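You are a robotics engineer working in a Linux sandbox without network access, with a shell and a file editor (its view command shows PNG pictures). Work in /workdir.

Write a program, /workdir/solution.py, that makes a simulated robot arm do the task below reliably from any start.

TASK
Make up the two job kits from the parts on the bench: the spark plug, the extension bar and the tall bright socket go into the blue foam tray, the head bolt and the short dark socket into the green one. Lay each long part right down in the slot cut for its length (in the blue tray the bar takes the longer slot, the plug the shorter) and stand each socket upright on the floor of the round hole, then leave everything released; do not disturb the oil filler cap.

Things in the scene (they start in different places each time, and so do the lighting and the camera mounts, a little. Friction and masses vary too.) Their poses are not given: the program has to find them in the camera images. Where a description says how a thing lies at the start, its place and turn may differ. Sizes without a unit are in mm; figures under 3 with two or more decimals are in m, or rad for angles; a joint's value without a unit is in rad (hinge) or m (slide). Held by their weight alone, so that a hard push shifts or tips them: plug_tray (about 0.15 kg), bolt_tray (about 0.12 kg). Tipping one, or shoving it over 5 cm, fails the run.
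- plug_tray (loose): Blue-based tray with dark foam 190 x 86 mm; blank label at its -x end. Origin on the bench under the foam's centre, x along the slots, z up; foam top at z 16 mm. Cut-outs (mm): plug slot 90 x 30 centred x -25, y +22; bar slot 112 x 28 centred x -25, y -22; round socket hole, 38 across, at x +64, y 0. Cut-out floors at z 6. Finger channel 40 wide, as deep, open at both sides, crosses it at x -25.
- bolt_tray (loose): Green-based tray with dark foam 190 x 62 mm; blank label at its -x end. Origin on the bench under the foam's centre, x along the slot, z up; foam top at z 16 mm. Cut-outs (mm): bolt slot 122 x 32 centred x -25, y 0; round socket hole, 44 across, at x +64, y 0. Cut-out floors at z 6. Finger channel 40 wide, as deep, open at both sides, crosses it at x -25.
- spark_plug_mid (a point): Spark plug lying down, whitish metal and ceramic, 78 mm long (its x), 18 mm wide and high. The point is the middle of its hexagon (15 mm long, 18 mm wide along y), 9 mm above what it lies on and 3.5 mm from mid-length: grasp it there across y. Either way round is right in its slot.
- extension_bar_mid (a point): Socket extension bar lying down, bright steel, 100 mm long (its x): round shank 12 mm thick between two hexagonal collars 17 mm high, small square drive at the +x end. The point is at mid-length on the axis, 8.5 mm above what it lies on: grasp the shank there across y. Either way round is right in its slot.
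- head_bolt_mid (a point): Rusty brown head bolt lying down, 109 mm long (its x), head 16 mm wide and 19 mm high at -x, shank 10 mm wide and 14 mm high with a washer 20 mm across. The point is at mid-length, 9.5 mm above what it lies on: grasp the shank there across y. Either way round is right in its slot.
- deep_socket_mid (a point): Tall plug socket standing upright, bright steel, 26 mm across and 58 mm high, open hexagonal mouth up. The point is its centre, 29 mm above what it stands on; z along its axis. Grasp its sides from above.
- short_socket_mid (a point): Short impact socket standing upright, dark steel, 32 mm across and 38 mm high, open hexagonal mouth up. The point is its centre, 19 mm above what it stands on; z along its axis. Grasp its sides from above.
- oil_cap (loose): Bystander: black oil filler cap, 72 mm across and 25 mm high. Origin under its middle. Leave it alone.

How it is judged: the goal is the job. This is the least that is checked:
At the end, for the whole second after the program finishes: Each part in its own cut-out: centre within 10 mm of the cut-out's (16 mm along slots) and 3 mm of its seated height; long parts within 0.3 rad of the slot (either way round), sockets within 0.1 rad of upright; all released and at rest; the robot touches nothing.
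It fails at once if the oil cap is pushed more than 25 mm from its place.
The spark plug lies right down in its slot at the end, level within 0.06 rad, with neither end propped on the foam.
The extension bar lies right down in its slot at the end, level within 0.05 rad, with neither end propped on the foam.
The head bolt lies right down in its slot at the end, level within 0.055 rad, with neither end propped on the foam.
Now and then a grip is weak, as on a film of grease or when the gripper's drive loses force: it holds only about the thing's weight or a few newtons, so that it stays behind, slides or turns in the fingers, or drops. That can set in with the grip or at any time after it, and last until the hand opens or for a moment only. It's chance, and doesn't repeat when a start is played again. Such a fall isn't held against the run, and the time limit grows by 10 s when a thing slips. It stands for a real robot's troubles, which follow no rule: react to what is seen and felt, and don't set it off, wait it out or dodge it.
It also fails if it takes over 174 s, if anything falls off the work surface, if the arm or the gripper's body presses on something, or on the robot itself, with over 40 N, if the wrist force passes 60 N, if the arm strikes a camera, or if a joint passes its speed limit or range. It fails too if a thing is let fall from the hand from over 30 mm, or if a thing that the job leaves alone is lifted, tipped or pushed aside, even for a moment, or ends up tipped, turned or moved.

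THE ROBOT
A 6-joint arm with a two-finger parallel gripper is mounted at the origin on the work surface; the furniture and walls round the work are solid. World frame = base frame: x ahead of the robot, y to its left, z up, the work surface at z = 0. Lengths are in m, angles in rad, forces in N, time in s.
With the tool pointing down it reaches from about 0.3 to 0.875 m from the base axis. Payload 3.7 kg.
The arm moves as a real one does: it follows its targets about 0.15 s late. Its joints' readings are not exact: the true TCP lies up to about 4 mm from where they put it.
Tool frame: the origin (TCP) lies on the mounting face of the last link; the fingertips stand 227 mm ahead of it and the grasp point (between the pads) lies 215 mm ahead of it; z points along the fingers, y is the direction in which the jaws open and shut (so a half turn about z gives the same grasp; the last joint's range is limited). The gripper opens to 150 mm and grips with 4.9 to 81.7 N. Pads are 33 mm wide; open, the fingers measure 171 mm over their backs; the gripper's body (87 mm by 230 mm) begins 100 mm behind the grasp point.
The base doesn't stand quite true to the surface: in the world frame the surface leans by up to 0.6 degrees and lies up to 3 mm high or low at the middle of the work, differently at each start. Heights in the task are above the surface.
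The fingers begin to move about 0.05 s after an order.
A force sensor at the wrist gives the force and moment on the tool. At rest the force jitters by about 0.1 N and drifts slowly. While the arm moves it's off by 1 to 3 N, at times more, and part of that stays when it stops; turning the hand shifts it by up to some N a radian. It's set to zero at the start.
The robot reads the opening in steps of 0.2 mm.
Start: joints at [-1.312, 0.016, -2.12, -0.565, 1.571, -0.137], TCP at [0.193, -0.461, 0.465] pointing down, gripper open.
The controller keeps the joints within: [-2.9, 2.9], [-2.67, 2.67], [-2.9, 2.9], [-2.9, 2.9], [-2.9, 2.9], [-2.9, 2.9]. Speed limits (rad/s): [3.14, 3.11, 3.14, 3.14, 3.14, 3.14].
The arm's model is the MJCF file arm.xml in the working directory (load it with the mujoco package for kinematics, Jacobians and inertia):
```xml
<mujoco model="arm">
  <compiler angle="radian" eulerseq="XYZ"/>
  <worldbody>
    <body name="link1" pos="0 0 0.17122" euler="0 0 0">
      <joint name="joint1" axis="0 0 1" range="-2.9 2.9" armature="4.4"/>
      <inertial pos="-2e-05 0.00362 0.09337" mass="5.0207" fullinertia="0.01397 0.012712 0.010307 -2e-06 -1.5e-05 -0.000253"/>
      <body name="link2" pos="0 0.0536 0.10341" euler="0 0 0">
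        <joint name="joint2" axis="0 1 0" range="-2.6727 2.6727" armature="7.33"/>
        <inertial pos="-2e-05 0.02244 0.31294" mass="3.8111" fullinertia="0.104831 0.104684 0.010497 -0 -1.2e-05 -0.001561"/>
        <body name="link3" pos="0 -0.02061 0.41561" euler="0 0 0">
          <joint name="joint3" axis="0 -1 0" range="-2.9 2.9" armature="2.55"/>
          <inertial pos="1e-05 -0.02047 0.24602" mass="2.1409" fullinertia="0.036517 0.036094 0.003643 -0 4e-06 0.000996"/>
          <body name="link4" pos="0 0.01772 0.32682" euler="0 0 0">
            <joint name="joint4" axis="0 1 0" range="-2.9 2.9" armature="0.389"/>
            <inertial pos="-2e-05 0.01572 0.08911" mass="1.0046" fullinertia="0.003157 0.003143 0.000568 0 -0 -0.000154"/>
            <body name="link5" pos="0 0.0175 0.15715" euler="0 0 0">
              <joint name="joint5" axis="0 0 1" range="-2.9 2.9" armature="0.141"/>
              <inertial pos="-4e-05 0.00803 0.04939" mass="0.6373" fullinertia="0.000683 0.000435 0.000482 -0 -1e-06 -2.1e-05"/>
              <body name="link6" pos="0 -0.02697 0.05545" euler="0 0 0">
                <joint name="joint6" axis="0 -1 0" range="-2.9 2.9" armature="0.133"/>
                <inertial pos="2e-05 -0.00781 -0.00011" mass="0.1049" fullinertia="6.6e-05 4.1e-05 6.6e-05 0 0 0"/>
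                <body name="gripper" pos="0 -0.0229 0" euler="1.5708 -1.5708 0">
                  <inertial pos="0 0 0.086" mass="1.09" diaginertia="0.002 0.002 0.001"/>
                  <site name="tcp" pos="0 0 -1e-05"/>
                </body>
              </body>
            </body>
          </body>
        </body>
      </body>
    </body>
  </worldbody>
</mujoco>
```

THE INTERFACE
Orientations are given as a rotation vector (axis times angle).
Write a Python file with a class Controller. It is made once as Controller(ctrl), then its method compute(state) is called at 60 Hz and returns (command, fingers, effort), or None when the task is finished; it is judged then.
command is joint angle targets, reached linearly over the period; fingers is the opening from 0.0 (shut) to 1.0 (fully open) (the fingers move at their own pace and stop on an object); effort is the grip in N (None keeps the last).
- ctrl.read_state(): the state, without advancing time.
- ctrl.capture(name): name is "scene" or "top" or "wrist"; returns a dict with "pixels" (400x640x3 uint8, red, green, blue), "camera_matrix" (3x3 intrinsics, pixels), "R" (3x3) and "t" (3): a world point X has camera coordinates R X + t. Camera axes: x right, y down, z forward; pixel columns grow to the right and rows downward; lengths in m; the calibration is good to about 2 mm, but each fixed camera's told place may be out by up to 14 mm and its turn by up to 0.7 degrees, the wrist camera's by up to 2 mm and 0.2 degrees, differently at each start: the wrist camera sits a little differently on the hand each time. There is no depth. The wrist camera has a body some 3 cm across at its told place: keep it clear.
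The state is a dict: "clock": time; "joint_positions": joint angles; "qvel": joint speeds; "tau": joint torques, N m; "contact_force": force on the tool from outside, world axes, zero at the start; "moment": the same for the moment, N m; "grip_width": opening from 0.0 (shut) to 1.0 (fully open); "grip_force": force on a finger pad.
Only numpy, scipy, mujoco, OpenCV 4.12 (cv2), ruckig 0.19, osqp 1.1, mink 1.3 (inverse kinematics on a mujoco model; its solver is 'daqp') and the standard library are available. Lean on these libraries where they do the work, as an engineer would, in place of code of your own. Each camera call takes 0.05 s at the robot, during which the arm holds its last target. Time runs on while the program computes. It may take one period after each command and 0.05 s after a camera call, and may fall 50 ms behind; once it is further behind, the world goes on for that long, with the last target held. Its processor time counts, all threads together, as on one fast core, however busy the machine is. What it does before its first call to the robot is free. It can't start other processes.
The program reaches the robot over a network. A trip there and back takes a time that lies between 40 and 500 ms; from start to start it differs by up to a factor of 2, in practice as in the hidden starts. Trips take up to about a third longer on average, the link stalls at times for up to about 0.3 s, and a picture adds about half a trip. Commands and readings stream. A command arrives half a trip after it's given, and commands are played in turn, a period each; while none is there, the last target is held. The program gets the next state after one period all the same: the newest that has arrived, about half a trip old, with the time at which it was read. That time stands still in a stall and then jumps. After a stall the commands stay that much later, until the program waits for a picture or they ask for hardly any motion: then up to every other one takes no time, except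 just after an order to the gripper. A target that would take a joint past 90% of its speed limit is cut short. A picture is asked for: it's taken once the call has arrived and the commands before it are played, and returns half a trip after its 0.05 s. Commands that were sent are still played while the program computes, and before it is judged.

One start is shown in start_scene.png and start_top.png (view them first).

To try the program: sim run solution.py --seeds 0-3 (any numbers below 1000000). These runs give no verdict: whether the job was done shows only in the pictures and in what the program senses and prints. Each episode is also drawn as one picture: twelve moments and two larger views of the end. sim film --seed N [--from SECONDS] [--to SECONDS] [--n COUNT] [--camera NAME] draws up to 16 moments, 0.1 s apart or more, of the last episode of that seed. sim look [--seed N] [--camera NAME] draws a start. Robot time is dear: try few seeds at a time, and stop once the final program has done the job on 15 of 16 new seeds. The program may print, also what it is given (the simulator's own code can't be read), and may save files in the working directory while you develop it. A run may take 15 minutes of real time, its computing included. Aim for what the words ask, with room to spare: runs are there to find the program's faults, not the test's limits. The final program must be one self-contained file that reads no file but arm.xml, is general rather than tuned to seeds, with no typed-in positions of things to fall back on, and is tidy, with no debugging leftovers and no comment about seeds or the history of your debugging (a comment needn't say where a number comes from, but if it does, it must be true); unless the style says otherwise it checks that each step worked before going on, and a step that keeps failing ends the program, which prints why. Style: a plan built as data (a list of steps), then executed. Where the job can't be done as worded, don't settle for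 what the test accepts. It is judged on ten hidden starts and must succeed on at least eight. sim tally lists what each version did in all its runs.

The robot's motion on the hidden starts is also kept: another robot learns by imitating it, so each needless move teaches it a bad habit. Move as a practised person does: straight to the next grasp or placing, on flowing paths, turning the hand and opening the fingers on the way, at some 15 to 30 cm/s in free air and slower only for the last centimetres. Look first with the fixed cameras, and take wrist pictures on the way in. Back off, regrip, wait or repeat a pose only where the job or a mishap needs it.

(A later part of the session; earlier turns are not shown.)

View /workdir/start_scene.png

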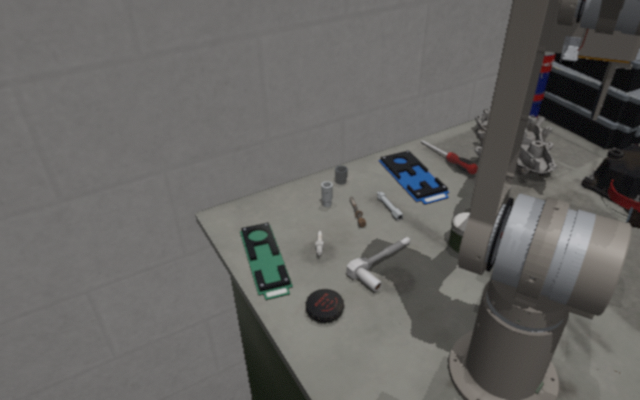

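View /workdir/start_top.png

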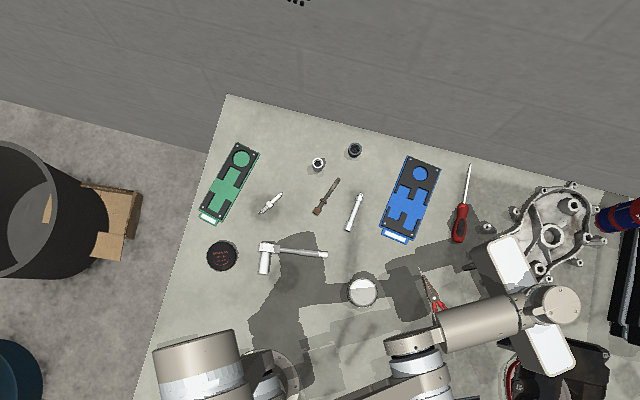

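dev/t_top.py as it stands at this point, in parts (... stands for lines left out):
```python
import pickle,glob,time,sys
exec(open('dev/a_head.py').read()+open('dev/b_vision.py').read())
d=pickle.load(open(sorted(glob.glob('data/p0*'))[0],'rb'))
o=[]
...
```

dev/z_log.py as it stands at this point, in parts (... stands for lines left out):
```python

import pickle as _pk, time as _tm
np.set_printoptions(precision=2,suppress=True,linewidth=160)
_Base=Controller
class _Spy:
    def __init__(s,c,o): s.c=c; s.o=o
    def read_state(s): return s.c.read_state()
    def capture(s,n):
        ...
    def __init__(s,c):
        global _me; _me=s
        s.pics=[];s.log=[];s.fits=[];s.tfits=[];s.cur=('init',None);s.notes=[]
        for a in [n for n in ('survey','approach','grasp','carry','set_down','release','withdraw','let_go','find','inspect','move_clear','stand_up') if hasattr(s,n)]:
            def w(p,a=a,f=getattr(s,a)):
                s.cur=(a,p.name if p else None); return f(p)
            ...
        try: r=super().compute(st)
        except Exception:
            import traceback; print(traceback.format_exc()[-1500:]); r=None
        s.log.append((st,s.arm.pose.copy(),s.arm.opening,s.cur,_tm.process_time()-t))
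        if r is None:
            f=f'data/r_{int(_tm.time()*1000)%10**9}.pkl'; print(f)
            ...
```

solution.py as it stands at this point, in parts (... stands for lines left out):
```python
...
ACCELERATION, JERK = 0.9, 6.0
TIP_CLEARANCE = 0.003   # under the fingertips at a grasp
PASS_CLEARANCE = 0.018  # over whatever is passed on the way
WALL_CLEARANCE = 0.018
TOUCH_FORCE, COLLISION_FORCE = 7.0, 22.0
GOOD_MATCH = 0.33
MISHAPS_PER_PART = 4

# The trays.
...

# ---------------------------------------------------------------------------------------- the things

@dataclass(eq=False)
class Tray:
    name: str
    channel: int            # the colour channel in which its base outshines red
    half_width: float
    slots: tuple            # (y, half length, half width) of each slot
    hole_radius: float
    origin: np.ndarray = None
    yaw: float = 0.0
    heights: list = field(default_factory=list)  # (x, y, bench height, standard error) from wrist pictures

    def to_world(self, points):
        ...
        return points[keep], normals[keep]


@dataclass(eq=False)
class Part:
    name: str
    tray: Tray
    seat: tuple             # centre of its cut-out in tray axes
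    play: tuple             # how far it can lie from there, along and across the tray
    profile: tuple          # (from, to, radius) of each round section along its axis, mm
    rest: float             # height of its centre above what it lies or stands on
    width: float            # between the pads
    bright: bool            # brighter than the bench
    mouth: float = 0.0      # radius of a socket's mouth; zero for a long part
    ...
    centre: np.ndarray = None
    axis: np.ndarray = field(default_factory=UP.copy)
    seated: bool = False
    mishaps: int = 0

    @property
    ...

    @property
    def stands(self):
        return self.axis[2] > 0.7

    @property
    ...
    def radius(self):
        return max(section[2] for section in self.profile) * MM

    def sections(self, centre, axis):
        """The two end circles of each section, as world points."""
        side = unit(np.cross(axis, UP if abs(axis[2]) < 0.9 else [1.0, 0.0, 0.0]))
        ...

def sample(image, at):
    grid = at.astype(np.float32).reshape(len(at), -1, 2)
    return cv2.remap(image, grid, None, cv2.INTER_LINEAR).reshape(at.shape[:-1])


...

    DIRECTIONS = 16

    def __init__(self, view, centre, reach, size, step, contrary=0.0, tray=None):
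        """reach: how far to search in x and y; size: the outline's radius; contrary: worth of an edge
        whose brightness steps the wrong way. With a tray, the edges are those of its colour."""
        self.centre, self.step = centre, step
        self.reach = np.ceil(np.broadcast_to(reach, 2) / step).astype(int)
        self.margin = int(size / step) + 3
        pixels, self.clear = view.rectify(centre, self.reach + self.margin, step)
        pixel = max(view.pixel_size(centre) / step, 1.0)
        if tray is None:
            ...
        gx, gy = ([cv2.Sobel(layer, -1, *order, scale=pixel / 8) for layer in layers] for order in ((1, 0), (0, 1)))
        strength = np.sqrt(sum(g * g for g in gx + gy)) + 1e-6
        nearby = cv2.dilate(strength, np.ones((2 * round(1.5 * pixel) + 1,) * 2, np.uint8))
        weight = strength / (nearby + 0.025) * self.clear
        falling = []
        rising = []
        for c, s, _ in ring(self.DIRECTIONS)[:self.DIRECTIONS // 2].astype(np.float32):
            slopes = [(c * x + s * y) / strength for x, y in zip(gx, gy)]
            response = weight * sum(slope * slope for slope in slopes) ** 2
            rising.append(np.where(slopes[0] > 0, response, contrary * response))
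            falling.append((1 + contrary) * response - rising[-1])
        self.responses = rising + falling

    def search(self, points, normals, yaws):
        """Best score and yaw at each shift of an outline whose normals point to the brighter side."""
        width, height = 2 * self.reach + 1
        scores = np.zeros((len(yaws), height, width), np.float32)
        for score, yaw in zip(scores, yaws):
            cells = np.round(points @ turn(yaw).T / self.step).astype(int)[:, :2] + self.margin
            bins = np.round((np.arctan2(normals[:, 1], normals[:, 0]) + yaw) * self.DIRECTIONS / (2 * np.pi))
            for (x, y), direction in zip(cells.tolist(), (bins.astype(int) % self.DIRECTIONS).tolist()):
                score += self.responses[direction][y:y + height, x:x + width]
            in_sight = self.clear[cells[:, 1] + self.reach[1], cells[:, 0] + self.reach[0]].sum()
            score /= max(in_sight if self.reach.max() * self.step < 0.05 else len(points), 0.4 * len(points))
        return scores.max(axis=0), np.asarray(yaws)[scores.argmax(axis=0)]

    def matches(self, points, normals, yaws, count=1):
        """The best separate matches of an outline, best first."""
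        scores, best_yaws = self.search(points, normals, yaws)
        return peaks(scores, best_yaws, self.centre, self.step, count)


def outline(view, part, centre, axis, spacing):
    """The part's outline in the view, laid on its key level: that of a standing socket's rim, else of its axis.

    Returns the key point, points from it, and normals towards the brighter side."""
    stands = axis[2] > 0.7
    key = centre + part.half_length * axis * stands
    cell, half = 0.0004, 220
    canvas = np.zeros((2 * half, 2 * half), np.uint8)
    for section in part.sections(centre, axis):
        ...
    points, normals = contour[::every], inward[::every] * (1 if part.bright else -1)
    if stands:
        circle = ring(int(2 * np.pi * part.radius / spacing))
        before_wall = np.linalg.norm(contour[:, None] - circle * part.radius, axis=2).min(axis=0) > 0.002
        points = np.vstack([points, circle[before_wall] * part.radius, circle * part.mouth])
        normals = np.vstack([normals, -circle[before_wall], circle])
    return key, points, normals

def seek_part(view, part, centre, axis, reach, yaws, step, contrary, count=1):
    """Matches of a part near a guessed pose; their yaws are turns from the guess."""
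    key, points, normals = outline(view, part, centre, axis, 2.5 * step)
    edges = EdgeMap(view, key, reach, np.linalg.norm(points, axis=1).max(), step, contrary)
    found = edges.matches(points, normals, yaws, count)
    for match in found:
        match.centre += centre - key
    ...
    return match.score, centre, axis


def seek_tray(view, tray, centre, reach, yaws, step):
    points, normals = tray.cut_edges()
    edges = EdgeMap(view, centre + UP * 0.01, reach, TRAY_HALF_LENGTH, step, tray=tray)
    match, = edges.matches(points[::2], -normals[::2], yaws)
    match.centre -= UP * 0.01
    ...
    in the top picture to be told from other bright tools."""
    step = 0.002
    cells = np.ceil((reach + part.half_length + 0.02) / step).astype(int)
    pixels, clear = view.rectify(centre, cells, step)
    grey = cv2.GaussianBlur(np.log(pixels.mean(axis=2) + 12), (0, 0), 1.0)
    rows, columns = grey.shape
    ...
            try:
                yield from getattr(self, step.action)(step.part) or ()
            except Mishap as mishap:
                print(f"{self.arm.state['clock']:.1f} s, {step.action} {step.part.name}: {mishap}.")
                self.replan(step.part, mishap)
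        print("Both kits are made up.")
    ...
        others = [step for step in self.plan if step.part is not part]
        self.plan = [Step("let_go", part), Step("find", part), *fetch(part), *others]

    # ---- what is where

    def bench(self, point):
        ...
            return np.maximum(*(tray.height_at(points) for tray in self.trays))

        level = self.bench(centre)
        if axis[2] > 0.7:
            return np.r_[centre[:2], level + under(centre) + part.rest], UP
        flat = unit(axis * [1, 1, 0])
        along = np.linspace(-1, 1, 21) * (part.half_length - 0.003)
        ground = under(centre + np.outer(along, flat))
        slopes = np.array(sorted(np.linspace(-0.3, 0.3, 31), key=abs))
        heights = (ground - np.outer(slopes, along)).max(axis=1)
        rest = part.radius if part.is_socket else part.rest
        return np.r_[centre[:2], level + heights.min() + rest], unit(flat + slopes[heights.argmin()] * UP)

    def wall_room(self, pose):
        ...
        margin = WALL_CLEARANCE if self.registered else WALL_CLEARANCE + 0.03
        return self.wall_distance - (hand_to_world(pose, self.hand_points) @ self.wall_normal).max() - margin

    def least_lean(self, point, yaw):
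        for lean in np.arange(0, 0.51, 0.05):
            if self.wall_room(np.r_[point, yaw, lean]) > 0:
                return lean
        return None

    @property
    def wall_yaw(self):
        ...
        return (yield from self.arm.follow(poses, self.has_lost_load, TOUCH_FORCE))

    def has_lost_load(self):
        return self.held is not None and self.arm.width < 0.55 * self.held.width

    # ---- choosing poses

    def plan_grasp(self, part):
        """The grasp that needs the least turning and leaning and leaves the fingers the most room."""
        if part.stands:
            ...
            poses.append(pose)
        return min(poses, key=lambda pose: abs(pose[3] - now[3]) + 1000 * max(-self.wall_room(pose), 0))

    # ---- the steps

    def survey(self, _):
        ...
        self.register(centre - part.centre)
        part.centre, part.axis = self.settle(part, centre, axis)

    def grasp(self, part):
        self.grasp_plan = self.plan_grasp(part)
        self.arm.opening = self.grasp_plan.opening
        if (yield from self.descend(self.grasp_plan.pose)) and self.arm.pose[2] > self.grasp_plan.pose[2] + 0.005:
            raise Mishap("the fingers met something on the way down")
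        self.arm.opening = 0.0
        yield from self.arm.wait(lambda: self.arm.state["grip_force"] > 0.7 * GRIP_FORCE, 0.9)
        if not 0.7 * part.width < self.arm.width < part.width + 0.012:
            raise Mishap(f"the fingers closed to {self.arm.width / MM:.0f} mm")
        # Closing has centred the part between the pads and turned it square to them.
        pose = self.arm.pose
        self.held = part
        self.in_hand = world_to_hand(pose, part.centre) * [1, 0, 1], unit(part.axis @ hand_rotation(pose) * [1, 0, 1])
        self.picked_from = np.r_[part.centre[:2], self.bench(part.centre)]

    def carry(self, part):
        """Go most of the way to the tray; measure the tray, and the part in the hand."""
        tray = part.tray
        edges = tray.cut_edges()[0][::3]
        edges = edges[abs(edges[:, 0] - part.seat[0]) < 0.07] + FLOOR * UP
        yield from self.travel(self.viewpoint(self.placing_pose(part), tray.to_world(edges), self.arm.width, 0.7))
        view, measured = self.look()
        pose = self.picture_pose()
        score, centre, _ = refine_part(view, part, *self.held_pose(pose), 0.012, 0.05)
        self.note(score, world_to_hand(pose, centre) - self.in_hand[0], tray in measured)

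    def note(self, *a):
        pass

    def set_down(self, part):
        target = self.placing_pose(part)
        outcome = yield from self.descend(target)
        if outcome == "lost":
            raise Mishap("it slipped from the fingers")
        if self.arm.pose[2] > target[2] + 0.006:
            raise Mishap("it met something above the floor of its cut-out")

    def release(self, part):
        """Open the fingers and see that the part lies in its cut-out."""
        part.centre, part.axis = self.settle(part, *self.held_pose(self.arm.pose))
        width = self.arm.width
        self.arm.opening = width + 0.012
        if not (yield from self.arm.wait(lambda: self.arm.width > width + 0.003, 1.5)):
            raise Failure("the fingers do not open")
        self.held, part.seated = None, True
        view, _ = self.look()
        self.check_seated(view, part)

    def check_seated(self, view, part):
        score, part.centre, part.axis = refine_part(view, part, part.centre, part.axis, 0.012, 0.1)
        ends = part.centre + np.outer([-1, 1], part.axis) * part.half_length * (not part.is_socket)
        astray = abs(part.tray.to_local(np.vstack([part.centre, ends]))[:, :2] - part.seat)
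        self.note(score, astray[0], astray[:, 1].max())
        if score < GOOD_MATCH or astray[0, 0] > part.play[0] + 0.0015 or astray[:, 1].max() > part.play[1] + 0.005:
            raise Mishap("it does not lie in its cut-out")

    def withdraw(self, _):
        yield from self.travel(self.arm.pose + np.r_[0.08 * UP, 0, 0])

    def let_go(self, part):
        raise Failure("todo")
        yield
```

```bash
cd /workdir; python - <<'E'
s=open('dev/b_vision.py').read()
s=s.replace("""            in_sight = self.clear[cells[:, 1] + self.reach[1], cells[:, 0] + self.reach[0]].sum()
            score /= max(in_sight if self.reach.max() * self.step < 0.05 else len(points), 0.4 * len(points))
""","""            if yaw in (yaws[0], yaws[len(yaws) // 2]) or len(yaws) < 20:
                pass
""")
a=s.index("        width, height = 2 * self.reach + 1"); b=s.index("    def matches")
s=s[:a]+'''        width, height = 2 * self.reach + 1
        scores = np.zeros((len(yaws), height, width), np.float32)
        for score, yaw in zip(scores, yaws):
            cells = np.round(points @ turn(yaw).T / self.step).astype(int)[:, :2] + self.margin
            bins = np.round((np.arctan2(normals[:, 1], normals[:, 0]) + yaw) * self.DIRECTIONS / (2 * np.pi))
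            for (x, y), direction in zip(cells.tolist(), (bins.astype(int) % self.DIRECTIONS).tolist()):
                score += self.responses[direction][y:y + height, x:x + width]
        return scores.max(axis=0) / len(points), np.asarray(yaws)[scores.argmax(axis=0)]

'''+s[b:]
s=s.replace("""            rising.append(np.where(slopes[0] > 0, response, contrary * response))
            falling.append((1 + contrary) * response - rising[-1])
""","""            rising.append(np.where(slopes[0] > 0, response, contrary * response) + unknown)
            falling.append(np.where(slopes[0] > 0, contrary * response, response) + unknown)
""")
s=s.replace("""        falling = []
        rising = []
""","""        unknown = np.float32(hidden) * (1 - clear)
        rising, falling = [], []
""").replace("pixels, self.clear = view.rectify","pixels, clear = view.rectify").replace("(nearby + 0.025) * self.clear","(nearby + 0.025) * clear")
s=s.replace('''step, contrary=0.0, tray=None):
        """reach: how far to search in x and y; size: the outline's radius; contrary: worth of an edge
        whose brightness steps the wrong way. With a tray, the edges are those of its colour."""''','''step, contrary=0.0, hidden=0.0, tray=None):
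        """reach: how far to search in x and y; size: the outline's radius; contrary: the worth of an edge whose
        brightness steps the wrong way; hidden: that of a point out of sight. A tray's edges are those of its colour."""''')
s=s.replace("step, contrary)\n    found","step, contrary, 0.3 * contrary)\n    found")
s=s.replace("step, tray=tray)","step, hidden=0.25, tray=tray)")
s=s.replace('''def outline(view, part, centre, axis, spacing):
    """The part's outline in the view, laid on its key level: that of a standing socket's rim, else of its axis.

    Returns the key point, points from it, and normals towards the brighter side."""
    stands = axis[2] > 0.7
    key = centre + part.half_length * axis * stands
''','''def outline(view, part, centre, axis, spacing, key=None):
    """The part's outline in the view, laid on the level of a key point: a standing socket's rim, else its centre.

    Returns the key point, points from it, and normals towards the brighter side."""
    stands = part.is_socket and axis[2] > 0.7
    rim = centre + part.half_length * axis * stands
    key = rim if key is None else key
''')
s=s.replace('''        before_wall = np.linalg.norm(contour[:, None] - circle * part.radius, axis=2).min(axis=0) > 0.002
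        points = np.vstack([points, circle[before_wall] * part.radius, circle * part.mouth])
''','''        tilted = circle - np.outer(circle @ axis, axis)
        outer, inner = (view.onto_level(rim + tilted * radius, key[2]) - key for radius in (part.radius, part.mouth))
        before_wall = np.linalg.norm(contour[:, None] - outer, axis=2).min(axis=0) > 0.002
        points = np.vstack([points, outer[before_wall], inner])
''')
s=s.replace("def seek_tray",'''def rate_poses(view, part, poses):
    """How well the view bears out each (centre, axis) of a part, give or take a millimetre."""
    key, _, _ = outline(view, part, *poses[0], 0.01)
    edges = EdgeMap(view, key, 0.001, 0.09, 0.0007, 0.7, 0.21)
    return [edges.search(*outline(view, part, *pose, 0.0015, key)[1:], [0.0])[0].max() for pose in poses]


def stands_out(view, trays, part, centre, axis):
    """The share of a lying part's length that is unlike the ground on both sides and has no tray's colour."""
    spine = centre + np.outer(np.linspace(-0.9, 0.9, 15) * part.half_length, axis)
    across = (part.radius + 0.003) * unit(np.cross(axis, UP))
    middle, left, right = (np.log(sample(view.pixels, view.project(spine + offset)) + 12) for offset in (0, across, -across))
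    unlike = np.minimum(abs(middle - left).max(axis=1), abs(middle - right).max(axis=1)) > 0.1
    coloured = np.maximum(*(tray_colour(np.exp(middle), tray)[1] for tray in trays)) > 0.1
    return np.mean(unlike & ~coloured & view.sees(spine))


def seek_tray''')
s=s.replace(".reshape(at.shape[:-1])",".reshape(at.shape[:-1] + image.shape[2:])")
open('dev/b_vision.py','w').write(s)

s=open('dev/a_head.py').read()
s=s.replace("        return self.axis[2] > 0.7","        return self.is_socket and self.axis[2] > 0.7")
s=s.replace("TOUCH_FORCE, COLLISION_FORCE = 7.0, 22.0","TOUCH_FORCE, COLLISION_FORCE = 8.0, 22.0").replace("GOOD_MATCH = 0.33","GOOD_MATCH = 0.3").replace("MISHAPS_PER_PART = 4","RETRIES_PER_PART = 5").replace("mishaps: int","retries: int")
s=s.replace("WALL_CLEARANCE = 0.018\n","WALL_CLEARANCE = 0.018\nLEAN_BACK = 0.42        # leaning further towards the base brings the arm's wrist down among the clutter\n")
s=s.replace("    def sections(",'''    @property
    def lying_height(self):
        return self.radius if self.is_socket else self.rest

    def sections(''')
open('dev/a_head.py','w').write(s)

s=open('dev/c_ctrl.py').read()
a=s.index("@dataclass\nclass Grasp"); b=s.index("class Controller")
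s=s[:a]+'''@dataclass
class Grasp:
    pose: np.ndarray
    width: float            # of the part between the pads
    final: bool             # good for seating the part; else only for moving it to a free spot
    cost: float
    opening: float = 0.0


'''+s[b:]
a=s.index("                print(f\"{self.arm.state['clock']"); b=s.index("    # ---- what is where")
s=s[:a]+'''                print(f"At {self.arm.state['clock']:.1f} s, {step.action} of the {step.part.name}: {mishap}.")
                self.retry(step.part, ("let_go", "find"), mishap)
        print("Both kits are made up.")

    def retry(self, part, actions, reason):
        """Put these actions and a new try at the part at the head of the plan, and an inspection at its end."""
        part.seated = False
        part.retries += 1
        if part.retries > RETRIES_PER_PART:
            raise Failure(f"the {part.name} is still not seated after {part.retries} tries; at last, {reason}")
        others = [step for step in self.plan if step.part not in (part, None)]
        self.plan = [*(Step(action, part) for action in actions), *fetch(part), *others, Step("inspect")]

'''+s[b:]
s=s.replace("""        if axis[2] > 0.7:
            return np.r_[centre[:2], level + under""","""        if part.is_socket and axis[2] > 0.7:
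            return np.r_[centre[:2], level + under""")
s=s.replace("""        rest = part.radius if part.is_socket else part.rest
        return np.r_[centre[:2], level + heights.min() + rest], unit""","""        return np.r_[centre[:2], level + heights.min() + part.lying_height], unit""")
s=s.replace('''    def least_lean(self, point, yaw):
        for lean in np.arange(0, 0.51, 0.05):
            if self.wall_room(np.r_[point, yaw, lean]) > 0:
                return lean
        return None
''','''    def can_reach(self, pose):
        """Whether the hand's body keeps clear of the wall and of standing sockets, and the arm of the bench."""
        if self.wall_room(pose) < 0 or hand_rotation(pose)[:2, 2] @ unit(pose[:2]) > np.sin(LEAN_BACK):
            return False
        tops = [world_to_hand(pose, part.centre + part.half_length * UP)
                for part in self.parts if part.stands and part is not self.held]
        return not any(abs(x) < BODY_HALF_DEPTH + 0.025 and abs(y) < BODY_HALF_LENGTH + 0.025 and z < BODY_START + 0.025
                       for x, y, z in tops)

    def least_lean(self, point, yaw, wanted=0.0):
        """The lean nearest the wanted one, away from the wall, that the hand can take; None if there is none."""
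        away = np.sign(heading(yaw) @ self.wall_normal)
        leans = wanted + away * np.arange(0, LEAN_BACK, 0.05)
        return next((lean for lean in leans if self.can_reach(np.r_[point, yaw, lean])), None)
''')
s=s.replace("return self.held is not None and self.arm.width < 0.55 * self.held.width","return self.held is not None and self.arm.width < 0.5 * self.held.width")
a=s.index("    def plan_grasp"); b=s.index("    # ---- the steps")
s=s[:a]+'''    def grasp_options(self, part):
        """Ways to take the part, before the fingers are fitted in; their heights are those of the fingertips."""
        def option(point, yaw, lean, width, final, cost):
            return Grasp(np.r_[point[:2], tips, yaw, lean], width, final, cost + abs(yaw - self.arm.pose[3]))

        if part.stands:
            # The socket is set down at the lean at which it is taken, and the fingers must stay above the foam.
            tips = part.centre[2] - part.rest + max(0.75 * part.half_length, 0.016)
            hole = part.tray.to_world([*part.seat, FLOOR + part.rest]) + 0.015 * self.wall_normal
            at_hole = self.least_lean(hole, self.wall_yaw) or 0.0
            for yaw in self.wall_yaw + np.linspace(-1.2, 1.2, 13):
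                if (lean := self.least_lean(part.centre, yaw, at_hole)) is not None:
                    yield option(part.centre, yaw, lean, part.width, True, 3 * lean + 0.5 * abs(yaw - part.tray.yaw))
            return
        tips = part.centre[2] - part.lying_height + TIP_CLEARANCE
        along = np.arctan2(part.axis[1], part.axis[0])
        for yaw in self.hand_yaws(part.centre, along):
            forwards = np.sign(heading(yaw) @ part.axis)
            slope = forwards * np.arcsin(part.axis[2])
            if part.is_socket and self.can_reach(np.r_[part.centre, yaw, -forwards * np.pi / 4]):
                # Taken aslant from the side of its mouth, a fallen socket can be turned upright.
                yield option(part.centre + 0.004 * part.axis, yaw, -forwards * np.pi / 4, part.width, False, 0.0)
            for slide in (0.0, 0.003, -0.003, 0.006, -0.006, 0.015, -0.015, 0.03, -0.03):
                point = part.centre + (part.grip_shift + slide) * part.axis
                lean = self.least_lean(point, yaw, slope)
                if lean is not None and abs(slide) < part.half_length - 0.01:
                    final = not part.is_socket and abs(lean - slope) < 0.12 and abs(part.grip_shift + slide) < 0.0065
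                    width = part.width_near(part.grip_shift + slide)
                    yield option(point, yaw, lean, width, final, 100 * (abs(slide) + abs(width - part.width)) + 6 * (not final))
        for yaw in self.hand_yaws(part.centre, along + np.pi / 2):
            for slide in (0.0, 0.009, -0.009):
                point = part.centre + slide * heading(yaw)
                if (lean := self.least_lean(point, yaw)) is not None:
                    yield option(point, yaw, lean, 2 * part.half_length, False, 9 + 100 * abs(slide))

    def fit_fingers(self, part, grasp):
        """Set the opening, the sideways place and the height of a grasp so that each finger finds room."""
        *_, tips, yaw, lean = grasp.pose
        steps = np.arange(0, 0.0225, 0.0005)
        lengthwise = np.linspace(-1, 1, 6) * (PAD_HALF_WIDTH + 0.001 + 0.015 * abs(lean)) - 0.008 * lean
        ground = []
        for side in (-1, 1):
            points = box(lengthwise, side * (grasp.width / 2 + steps), (0,)) @ turn(yaw).T + grasp.pose[:3]
            heights = self.bench(part.centre) + self.relief(points, part)
            heights[points @ self.wall_normal > self.wall_distance] = 1.0
            ground.append(heights.reshape(-1, len(steps)).max(axis=0))
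        fits = []
        for raised in np.arange(0, 0.021, 0.001):
            spare = np.array([np.min(steps[heights > tips + raised - 0.0015], initial=0.025)
                              for heights in ground]) - FINGER_THICKNESS
            if spare.min() > 0.001:
                # A finger that has little room stays nearer the part, which gives way, than its neighbour.
                play = np.minimum(np.maximum(0.35 * spare, spare - 0.003), 0.009)
                shallow = max(tips + raised + 0.003 - part.centre[2] - part.half_length * part.stands / 2, 0)
                fits.append((150 * raised + 2500 * shallow + np.sum(0.003 / play), raised, *play))
        cost, raised, right, left = min(fits, default=(100.0, 0.02, 0.003, 0.003))
        pose = grasp.pose + np.r_[heading(yaw + np.pi / 2) * (left - right) / 2 + (raised + fingertip_drop(lean)) * UP, 0, 0]
        return replace(grasp, pose=pose, cost=grasp.cost + cost, opening=grasp.width + left + right)

    def plan_grasp(self, part):
        best = None
        for option in sorted(self.grasp_options(part), key=lambda option: option.cost):
            if best is None or option.cost + 0.6 < best.cost:
                best = min(filter(None, (best, self.fit_fingers(part, option))), key=lambda grasp: grasp.cost)
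        if best is None:
            raise Failure(f"the hand cannot get at the {part.name}")
        return best

    def resting_lean(self):
        """The lean at which the held part stands upright if it can, and else lies level."""
        x, y, z = self.in_hand[1]
        upright, level = np.arctan2(x, -z), wrap(np.arctan2(z, x), np.pi)
        if abs(y) > 0.7:
            return 0.0
        return upright if self.held.is_socket and abs(upright) < 0.9 else np.clip(level, -0.8, 0.8)

    def resting_pose(self, place, yaw):
        """The pose that sets the held part down just above a point of the ground."""
        part, pose = self.held, np.r_[0, 0, 0, yaw, self.resting_lean()]
        centre, axis = self.held_pose(pose)
        # The bench is better known by now than it was when the part was taken from it.
        hang = self.bench(self.picked_from) - self.picked_from[2]
        pose[:3] = place - centre + UP * ((part.rest if axis[2] > 0.7 else part.lying_height) + 0.0007 - hang)
        pose[2] = max(pose[2], place[2] + fingertip_drop(pose[4]) + 0.0015)
        return pose

    def seating_pose(self, part):
        """The pose that seats the held part, with the fingers in the tray's channel for a long one."""
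        tray, now = part.tray, self.arm.pose
        seat = tray.to_world([*part.seat, 0.0])
        seat[2] = self.bench(seat) + FLOOR
        yaws = np.r_[now[3], self.wall_yaw + np.linspace(-0.8, 0.8, 17)] if part.is_socket else self.hand_yaws(seat, tray.yaw)
        pose = min((self.resting_pose(seat, yaw) for yaw in yaws),
                   key=lambda pose: abs(pose[3] - now[3]) + 1000 * max(-self.wall_room(pose), 0))
        if not part.is_socket:
            # The part has more play in its slot than the fingers have in the channel.
            pose[:2] += np.clip(0.62, 0, 1) * (seat - pose[:3])[:2]
        return pose

    def free_pose(self):
        """The pose that sets the held part down on a roomy spot between the trays, ready for a good grasp."""
        part, (first, second) = self.held, (tray.origin for tray in self.trays)
        around = np.vstack([ring(16) * radius for radius in np.arange(0.01, 0.101, 0.01)])
        end_to_end = abs(self.in_hand[1][1]) > 0.7
        sideways = abs(self.resting_lean()) > 0.3 or part.is_socket != end_to_end and not self.held_stands()
        options = []
        for share, depth in itertools.product(np.linspace(0.2, 0.8, 13), (0.16, 0.19, 0.22, 0.25)):
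            spot = first + share * (second - first)
            spot += (self.wall_distance - depth - spot @ self.wall_normal) * self.wall_normal
            spot[2] = self.bench(spot)
            room = np.min(np.linalg.norm(around[self.relief(spot + around) > 0], axis=1), initial=0.11)
            for yaw in self.hand_yaws(spot, np.arctan2(spot[1], spot[0]) + np.pi / 2 * sideways):
                pose = self.resting_pose(spot, yaw)
                cost = (np.linalg.norm((pose - self.arm.pose)[:2]) + 0.05 * abs(yaw - self.arm.pose[3])
                        + 20 * max(part.half_length + 0.025 - room, 0) + 10 * (not self.can_reach(pose)))
                options.append((cost, pose))
        return min(options, key=lambda option: option[0])[1]

    def held_stands(self):
        return self.held.is_socket and self.held_pose(np.r_[0, 0, 0, 0, self.resting_lean()])[1][2] > 0.7

'''+s[b:]
s=s.replace("np.clip(0.62, 0, 1)","0.62")
a=s.index("    def grasp(self, part)")
s=s[:a]+'''    def grasp(self, part):
        grasp = self.plan_grasp(part)
        self.arm.opening = grasp.opening
        if (yield from self.descend(grasp.pose)) and self.arm.pose[2] > grasp.pose[2] + 0.004:
            raise Mishap("the fingers met something on the way down")
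        self.arm.opening = 0.0
        yield from self.arm.wait(lambda: self.arm.state["grip_force"] > 0.7 * GRIP_FORCE, 1.0)
        if not 0.55 * grasp.width < self.arm.width < grasp.width + 0.012:
            raise Mishap(f"the fingers closed to {self.arm.width / MM:.0f} mm")
        # Closing has centred the part between the pads and turned it square to them.
        axis = part.axis @ hand_rotation(self.arm.pose)
        self.held = part
        self.in_hand = (world_to_hand(self.arm.pose, part.centre) * [1, 0, 1],
                        unit(axis * ([0, 1, 0] if abs(axis[1]) > 0.7 else [1, 0, 1])))
        self.picked_from = np.r_[part.centre[:2], self.bench(part.centre)]
        if not grasp.final:
            self.retry(part, ("put_aside",), "it could not be grasped in a way that seats it")

    def carry(self, part):
        """Go most of the way to the tray; measure the tray, and the part in the hand."""
        edges = part.tray.cut_edges()[0][::3]
        edges = part.tray.to_world(edges[abs(edges[:, 0] - part.seat[0]) < 0.07] + FLOOR * UP)
        yield from self.travel(self.viewpoint(self.seating_pose(part), edges, self.arm.width, 0.7))
        view, measured = self.look()
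        if part.tray not in measured and not part.tray.heights:
            yield from self.travel(self.vantage(part.tray.origin, 0.13))
            view, measured = self.look()
            if part.tray not in measured:
                raise Failure(f"the {part.tray.name} is not where the top camera saw it")
        self.measure_load(view)
        shifted = not part.is_socket and abs(self.in_hand[0][0]) > 0.007
        if shifted or abs(self.resting_lean()) > (LEAN_BACK if part.is_socket else 0.15):
            print(f"The {part.name} has moved in the fingers.")
            self.retry(part, ("put_aside",), "it moved in the fingers")

    def measure_load(self, view):
        """See whether the held part has slid or turned between the pads."""
        part, pose, (centre, axis) = self.held, self.picture_pose(), self.in_hand
        down = -UP @ hand_rotation(pose)
        if part.is_socket:
            moves = [(slide * down, tilt) for slide in (0, 0.008, 0.016, 0.024) for tilt in (0, -0.25, 0.25)]
        else:
            moves = [(slide * axis, 0) for slide in (0, -0.004, 0.004, -0.008, 0.008, -0.013, 0.013)]
            moves += [(0 * axis, tilt) for tilt in (-0.35, 0.35, -0.7, 0.7, -1.1, 1.1)]
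        holds = [(turned.apply(centre) + slide, turned.apply(axis))
                 for slide, tilt in moves for turned in [Rotation.from_euler("y", tilt)]]
        scores = rate_poses(view, part, [(hand_to_world(pose, c), hand_rotation(pose) @ a) for c, a in holds])
        self.note(np.array(scores) / 10)
        if max(scores) > scores[0] + 0.05:
            self.in_hand = holds[np.argmax(scores)]

    def note(self, *a):
        pass

    def set_down(self, part):
        if (yield from self.descend(self.seating_pose(part))) == "lost":
            raise Mishap("it slipped from the fingers")

    def open_hand(self):
        part, width = self.held, self.arm.width
        part.centre, part.axis = self.settle(part, *self.held_pose(self.arm.pose))
        self.held, self.arm.opening = None, width + 0.012
        if not (yield from self.arm.wait(lambda: self.arm.width > width + 0.003, 1.5)):
            raise Failure("the fingers do not open")

    def release(self, part):
        """Open the fingers and see that the part lies in its cut-out."""
        yield from self.open_hand()
        part.seated = True
        view, _ = self.look()
        if not self.is_seen_seated(view, part):
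            raise Mishap("it is not seen to lie in its cut-out")

    def is_seen_seated(self, view, part):
        score, part.centre, part.axis = refine_part(view, part, part.centre, part.axis, 0.01, 0.1)
        self.note(score, part.tray.to_local(part.centre)[:2] - part.seat)
        return score > GOOD_MATCH and part.is_in_cut_out()

    def withdraw(self, _):
        yield from self.arm.follow(self.path(self.arm.pose + np.r_[0.08 * UP, 0, 0]), self.has_lost_load)
        yield from self.arm.wait(lambda: False, 0.2)

    # ---- the steps after a mishap

    def put_aside(self, part):
        """Set the held part down on a free spot of the bench."""
        target = self.free_pose()
        above = np.r_[target[:2], self.passing_heights([target])[0] + 0.005, target[3:]]
        yield from self.travel(above)
        if (yield from self.descend(target)) == "lost":
            raise Mishap("it slipped from the fingers")
        yield from self.open_hand()
        yield from self.arm.wait(lambda: False, 0.15)

    def let_go(self, part):
        """Empty the hand: what is still held is set down first."""
        if self.has_lost_load():
            part.centre, self.held = self.held_pose(self.arm.pose)[0], None
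        elif self.held:
            yield from self.put_aside(part)
        self.arm.opening = max(self.arm.opening, self.arm.width + 0.004)

    def vantage(self, point, height):
        """A pose from which a point and its surroundings are in sight ahead of the fingers."""
        yaw = self.wall_yaw
        place = point * [1, 1, 0] - 0.06 * heading(yaw) + height * UP
        place -= max(place @ self.wall_normal + 0.115 - self.wall_distance, 0) * self.wall_normal
        return np.r_[place, yaw, 0.0]

    def find(self, part):
        """Look for a lost part: round where it was last known, then over the whole bench between the trays."""
        middle = np.mean([tray.origin for tray in self.trays], axis=0)
        for place, height, reach in ((part.centre, 0.13, 0.12), (middle, 0.25, np.array([0.22, 0.34]))):
            yield from self.travel(self.vantage(place, height))
            view, _ = self.look()
            if self.search(view, part, place, reach):
                break
        else:
            raise Failure(f"the {part.name} is nowhere to be seen")
        if part.is_in_cut_out():
            part.seated = True
            self.plan = [step for step in self.plan if step.part is not part]

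    def search(self, view, part, place, reach):
        """Take the best match of the part within reach of a place as its pose; False if there is none."""
        for other in self.parts:
            if other is not part:
                for points in other.sections(other.centre, other.axis):
                    view.hide(points)
        found = []
        for axis in [heading(0)] + [UP] * part.is_socket:
            stands = axis[2] > 0.7
            guess = np.r_[place[:2], self.bench(place) + FLOOR + (part.rest if stands else part.lying_height)]
            yaws = [0.0] if stands else np.arange(-np.pi, np.pi, 0.08)
            for match in seek_part(view, part, guess, axis, reach, yaws, 0.002, 0.7, 8):
                centre, turned = match.centre, turn(match.yaw) @ axis
                for _ in range(2):
                    level = self.settle(part, centre, turned)[0][2]
                    score, centre, turned = refine_part(
                        view, part, *self.settle(part, view.onto_level(centre, level), turned), 0.008, 0.1)
                share = 1.0 if stands else stands_out(view, self.trays, part, centre, turned)
                found.append((score * (0.5 + 0.5 * share), centre, turned))
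        self.note(np.sort([f[0] for f in found])[::-1][:5] / 10)
        score, centre, axis = max(found, key=lambda each: each[0])
        if score > GOOD_MATCH:
            part.centre, part.axis = self.settle(part, centre, axis)
        return score > GOOD_MATCH

    def inspect(self, _):
        """Look over both kits, as a mishap may have disturbed what was seated before it."""
        middle = np.mean([tray.origin for tray in self.trays], axis=0)
        yield from self.arm.follow(self.path(self.vantage(middle, 0.22)), self.has_lost_load)
        view, _ = self.look()
        for part in self.parts:
            if not self.is_seen_seated(view, part):
                print(f"The {part.name} is no longer seen in its cut-out.")
                self.retry(part, ("find",), "it was not seen in its cut-out")
'''
open('dev/c_ctrl.py','w').write(s)
s=open('dev/a_head.py').read()
s=s.replace("    def sections(",'''    def width_near(self, along):
        """Its width between pads whose middle is this far along its axis."""
        covered = [radius for start, end, radius in self.profile
                   if start * MM < along + PAD_HALF_WIDTH + MM and end * MM > along - PAD_HALF_WIDTH - MM]
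        return 2 * max(covered) * MM

    def is_in_cut_out(self):
        if self.is_socket:
            astray = np.linalg.norm(self.tray.to_local(self.centre)[:2] - self.seat)
            return self.stands and astray < self.play[0] + 0.002
        along, across = abs(self.tray.to_local(self.centre + np.outer([0, -1, 1], self.axis) * self.half_length)[:, :2]
                            - self.seat).T
        return along[0] < self.play[0] + 0.001 and across[0] < self.play[1] + 0.002 and across.max() < 0.013

    def sections(''')
open('dev/a_head.py','w').write(s)
s=open('dev/z_log.py').read()
s=s.replace("'move_clear','stand_up'","'put_aside'")
s=s.replace("        s.log.append(","""        if r is not None and DROPS:
            if s.cur==DROPS[0][:2]:
                s.cnt=getattr(s,'cnt',0)+1
                if s.cnt>DROPS[0][2]*60:
                    r=(r[0],(s.held.width+.008)/.15 if s.held else r[1],r[2])
                if s.cnt>DROPS[0][2]*60+DROPS[0][3]: DROPS.pop(0); s.cnt=0
        s.log.append(""").replace("_Base=Controller","_Base=Controller\nDROPS=[]\n#DROPS")
open('dev/z_log.py','w').write(s)
E
cat > dev/build.sh <<'E'
cd /workdir; cat dev/a_head.py dev/b_vision.py dev/c_ctrl.py > solution.py; cat solution.py dev/z_log.py | sed "s/^#DROPS/DROPS=[$1]/" > dev/_run.py
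E
sh dev/build.sh "('carry','tall socket',.7,14),('carry','short socket',.7,14)"; sim run dev/_run.py --seeds 32
```

```text
seed 32: ran (16.57 s, 1.44 s of it while the program computed)
  peaks (forces smoothed over 0.04 s; joint_speed as a share of its limit): {'wrist_N': 2.19, 'joint_speed': 0.41}
  printed:
    At 6.1 s, carry of the tall socket: it slipped from the fingers.
      7.2 find tall socket [29.08 28.52 25.17 24.19 22.9 ]
      8.8 find tall socket [31.18 29.09 26.1  24.25 23.96]
    At 12.6 s, grasp of the tall socket: the fingers closed to 0 mm.
      13.4 find tall socket [29.36 27.6  27.58 26.37 24.24]
      14.8 find tall socket [29.19 26.47 25.49 25.23 23.1 ]
    Stopped: the tall socket is nowhere to be seen.
    data/r_226277318.pkl
seed 32 drawn, picture: /workdir/pics/film_15_32.png
1 run
```

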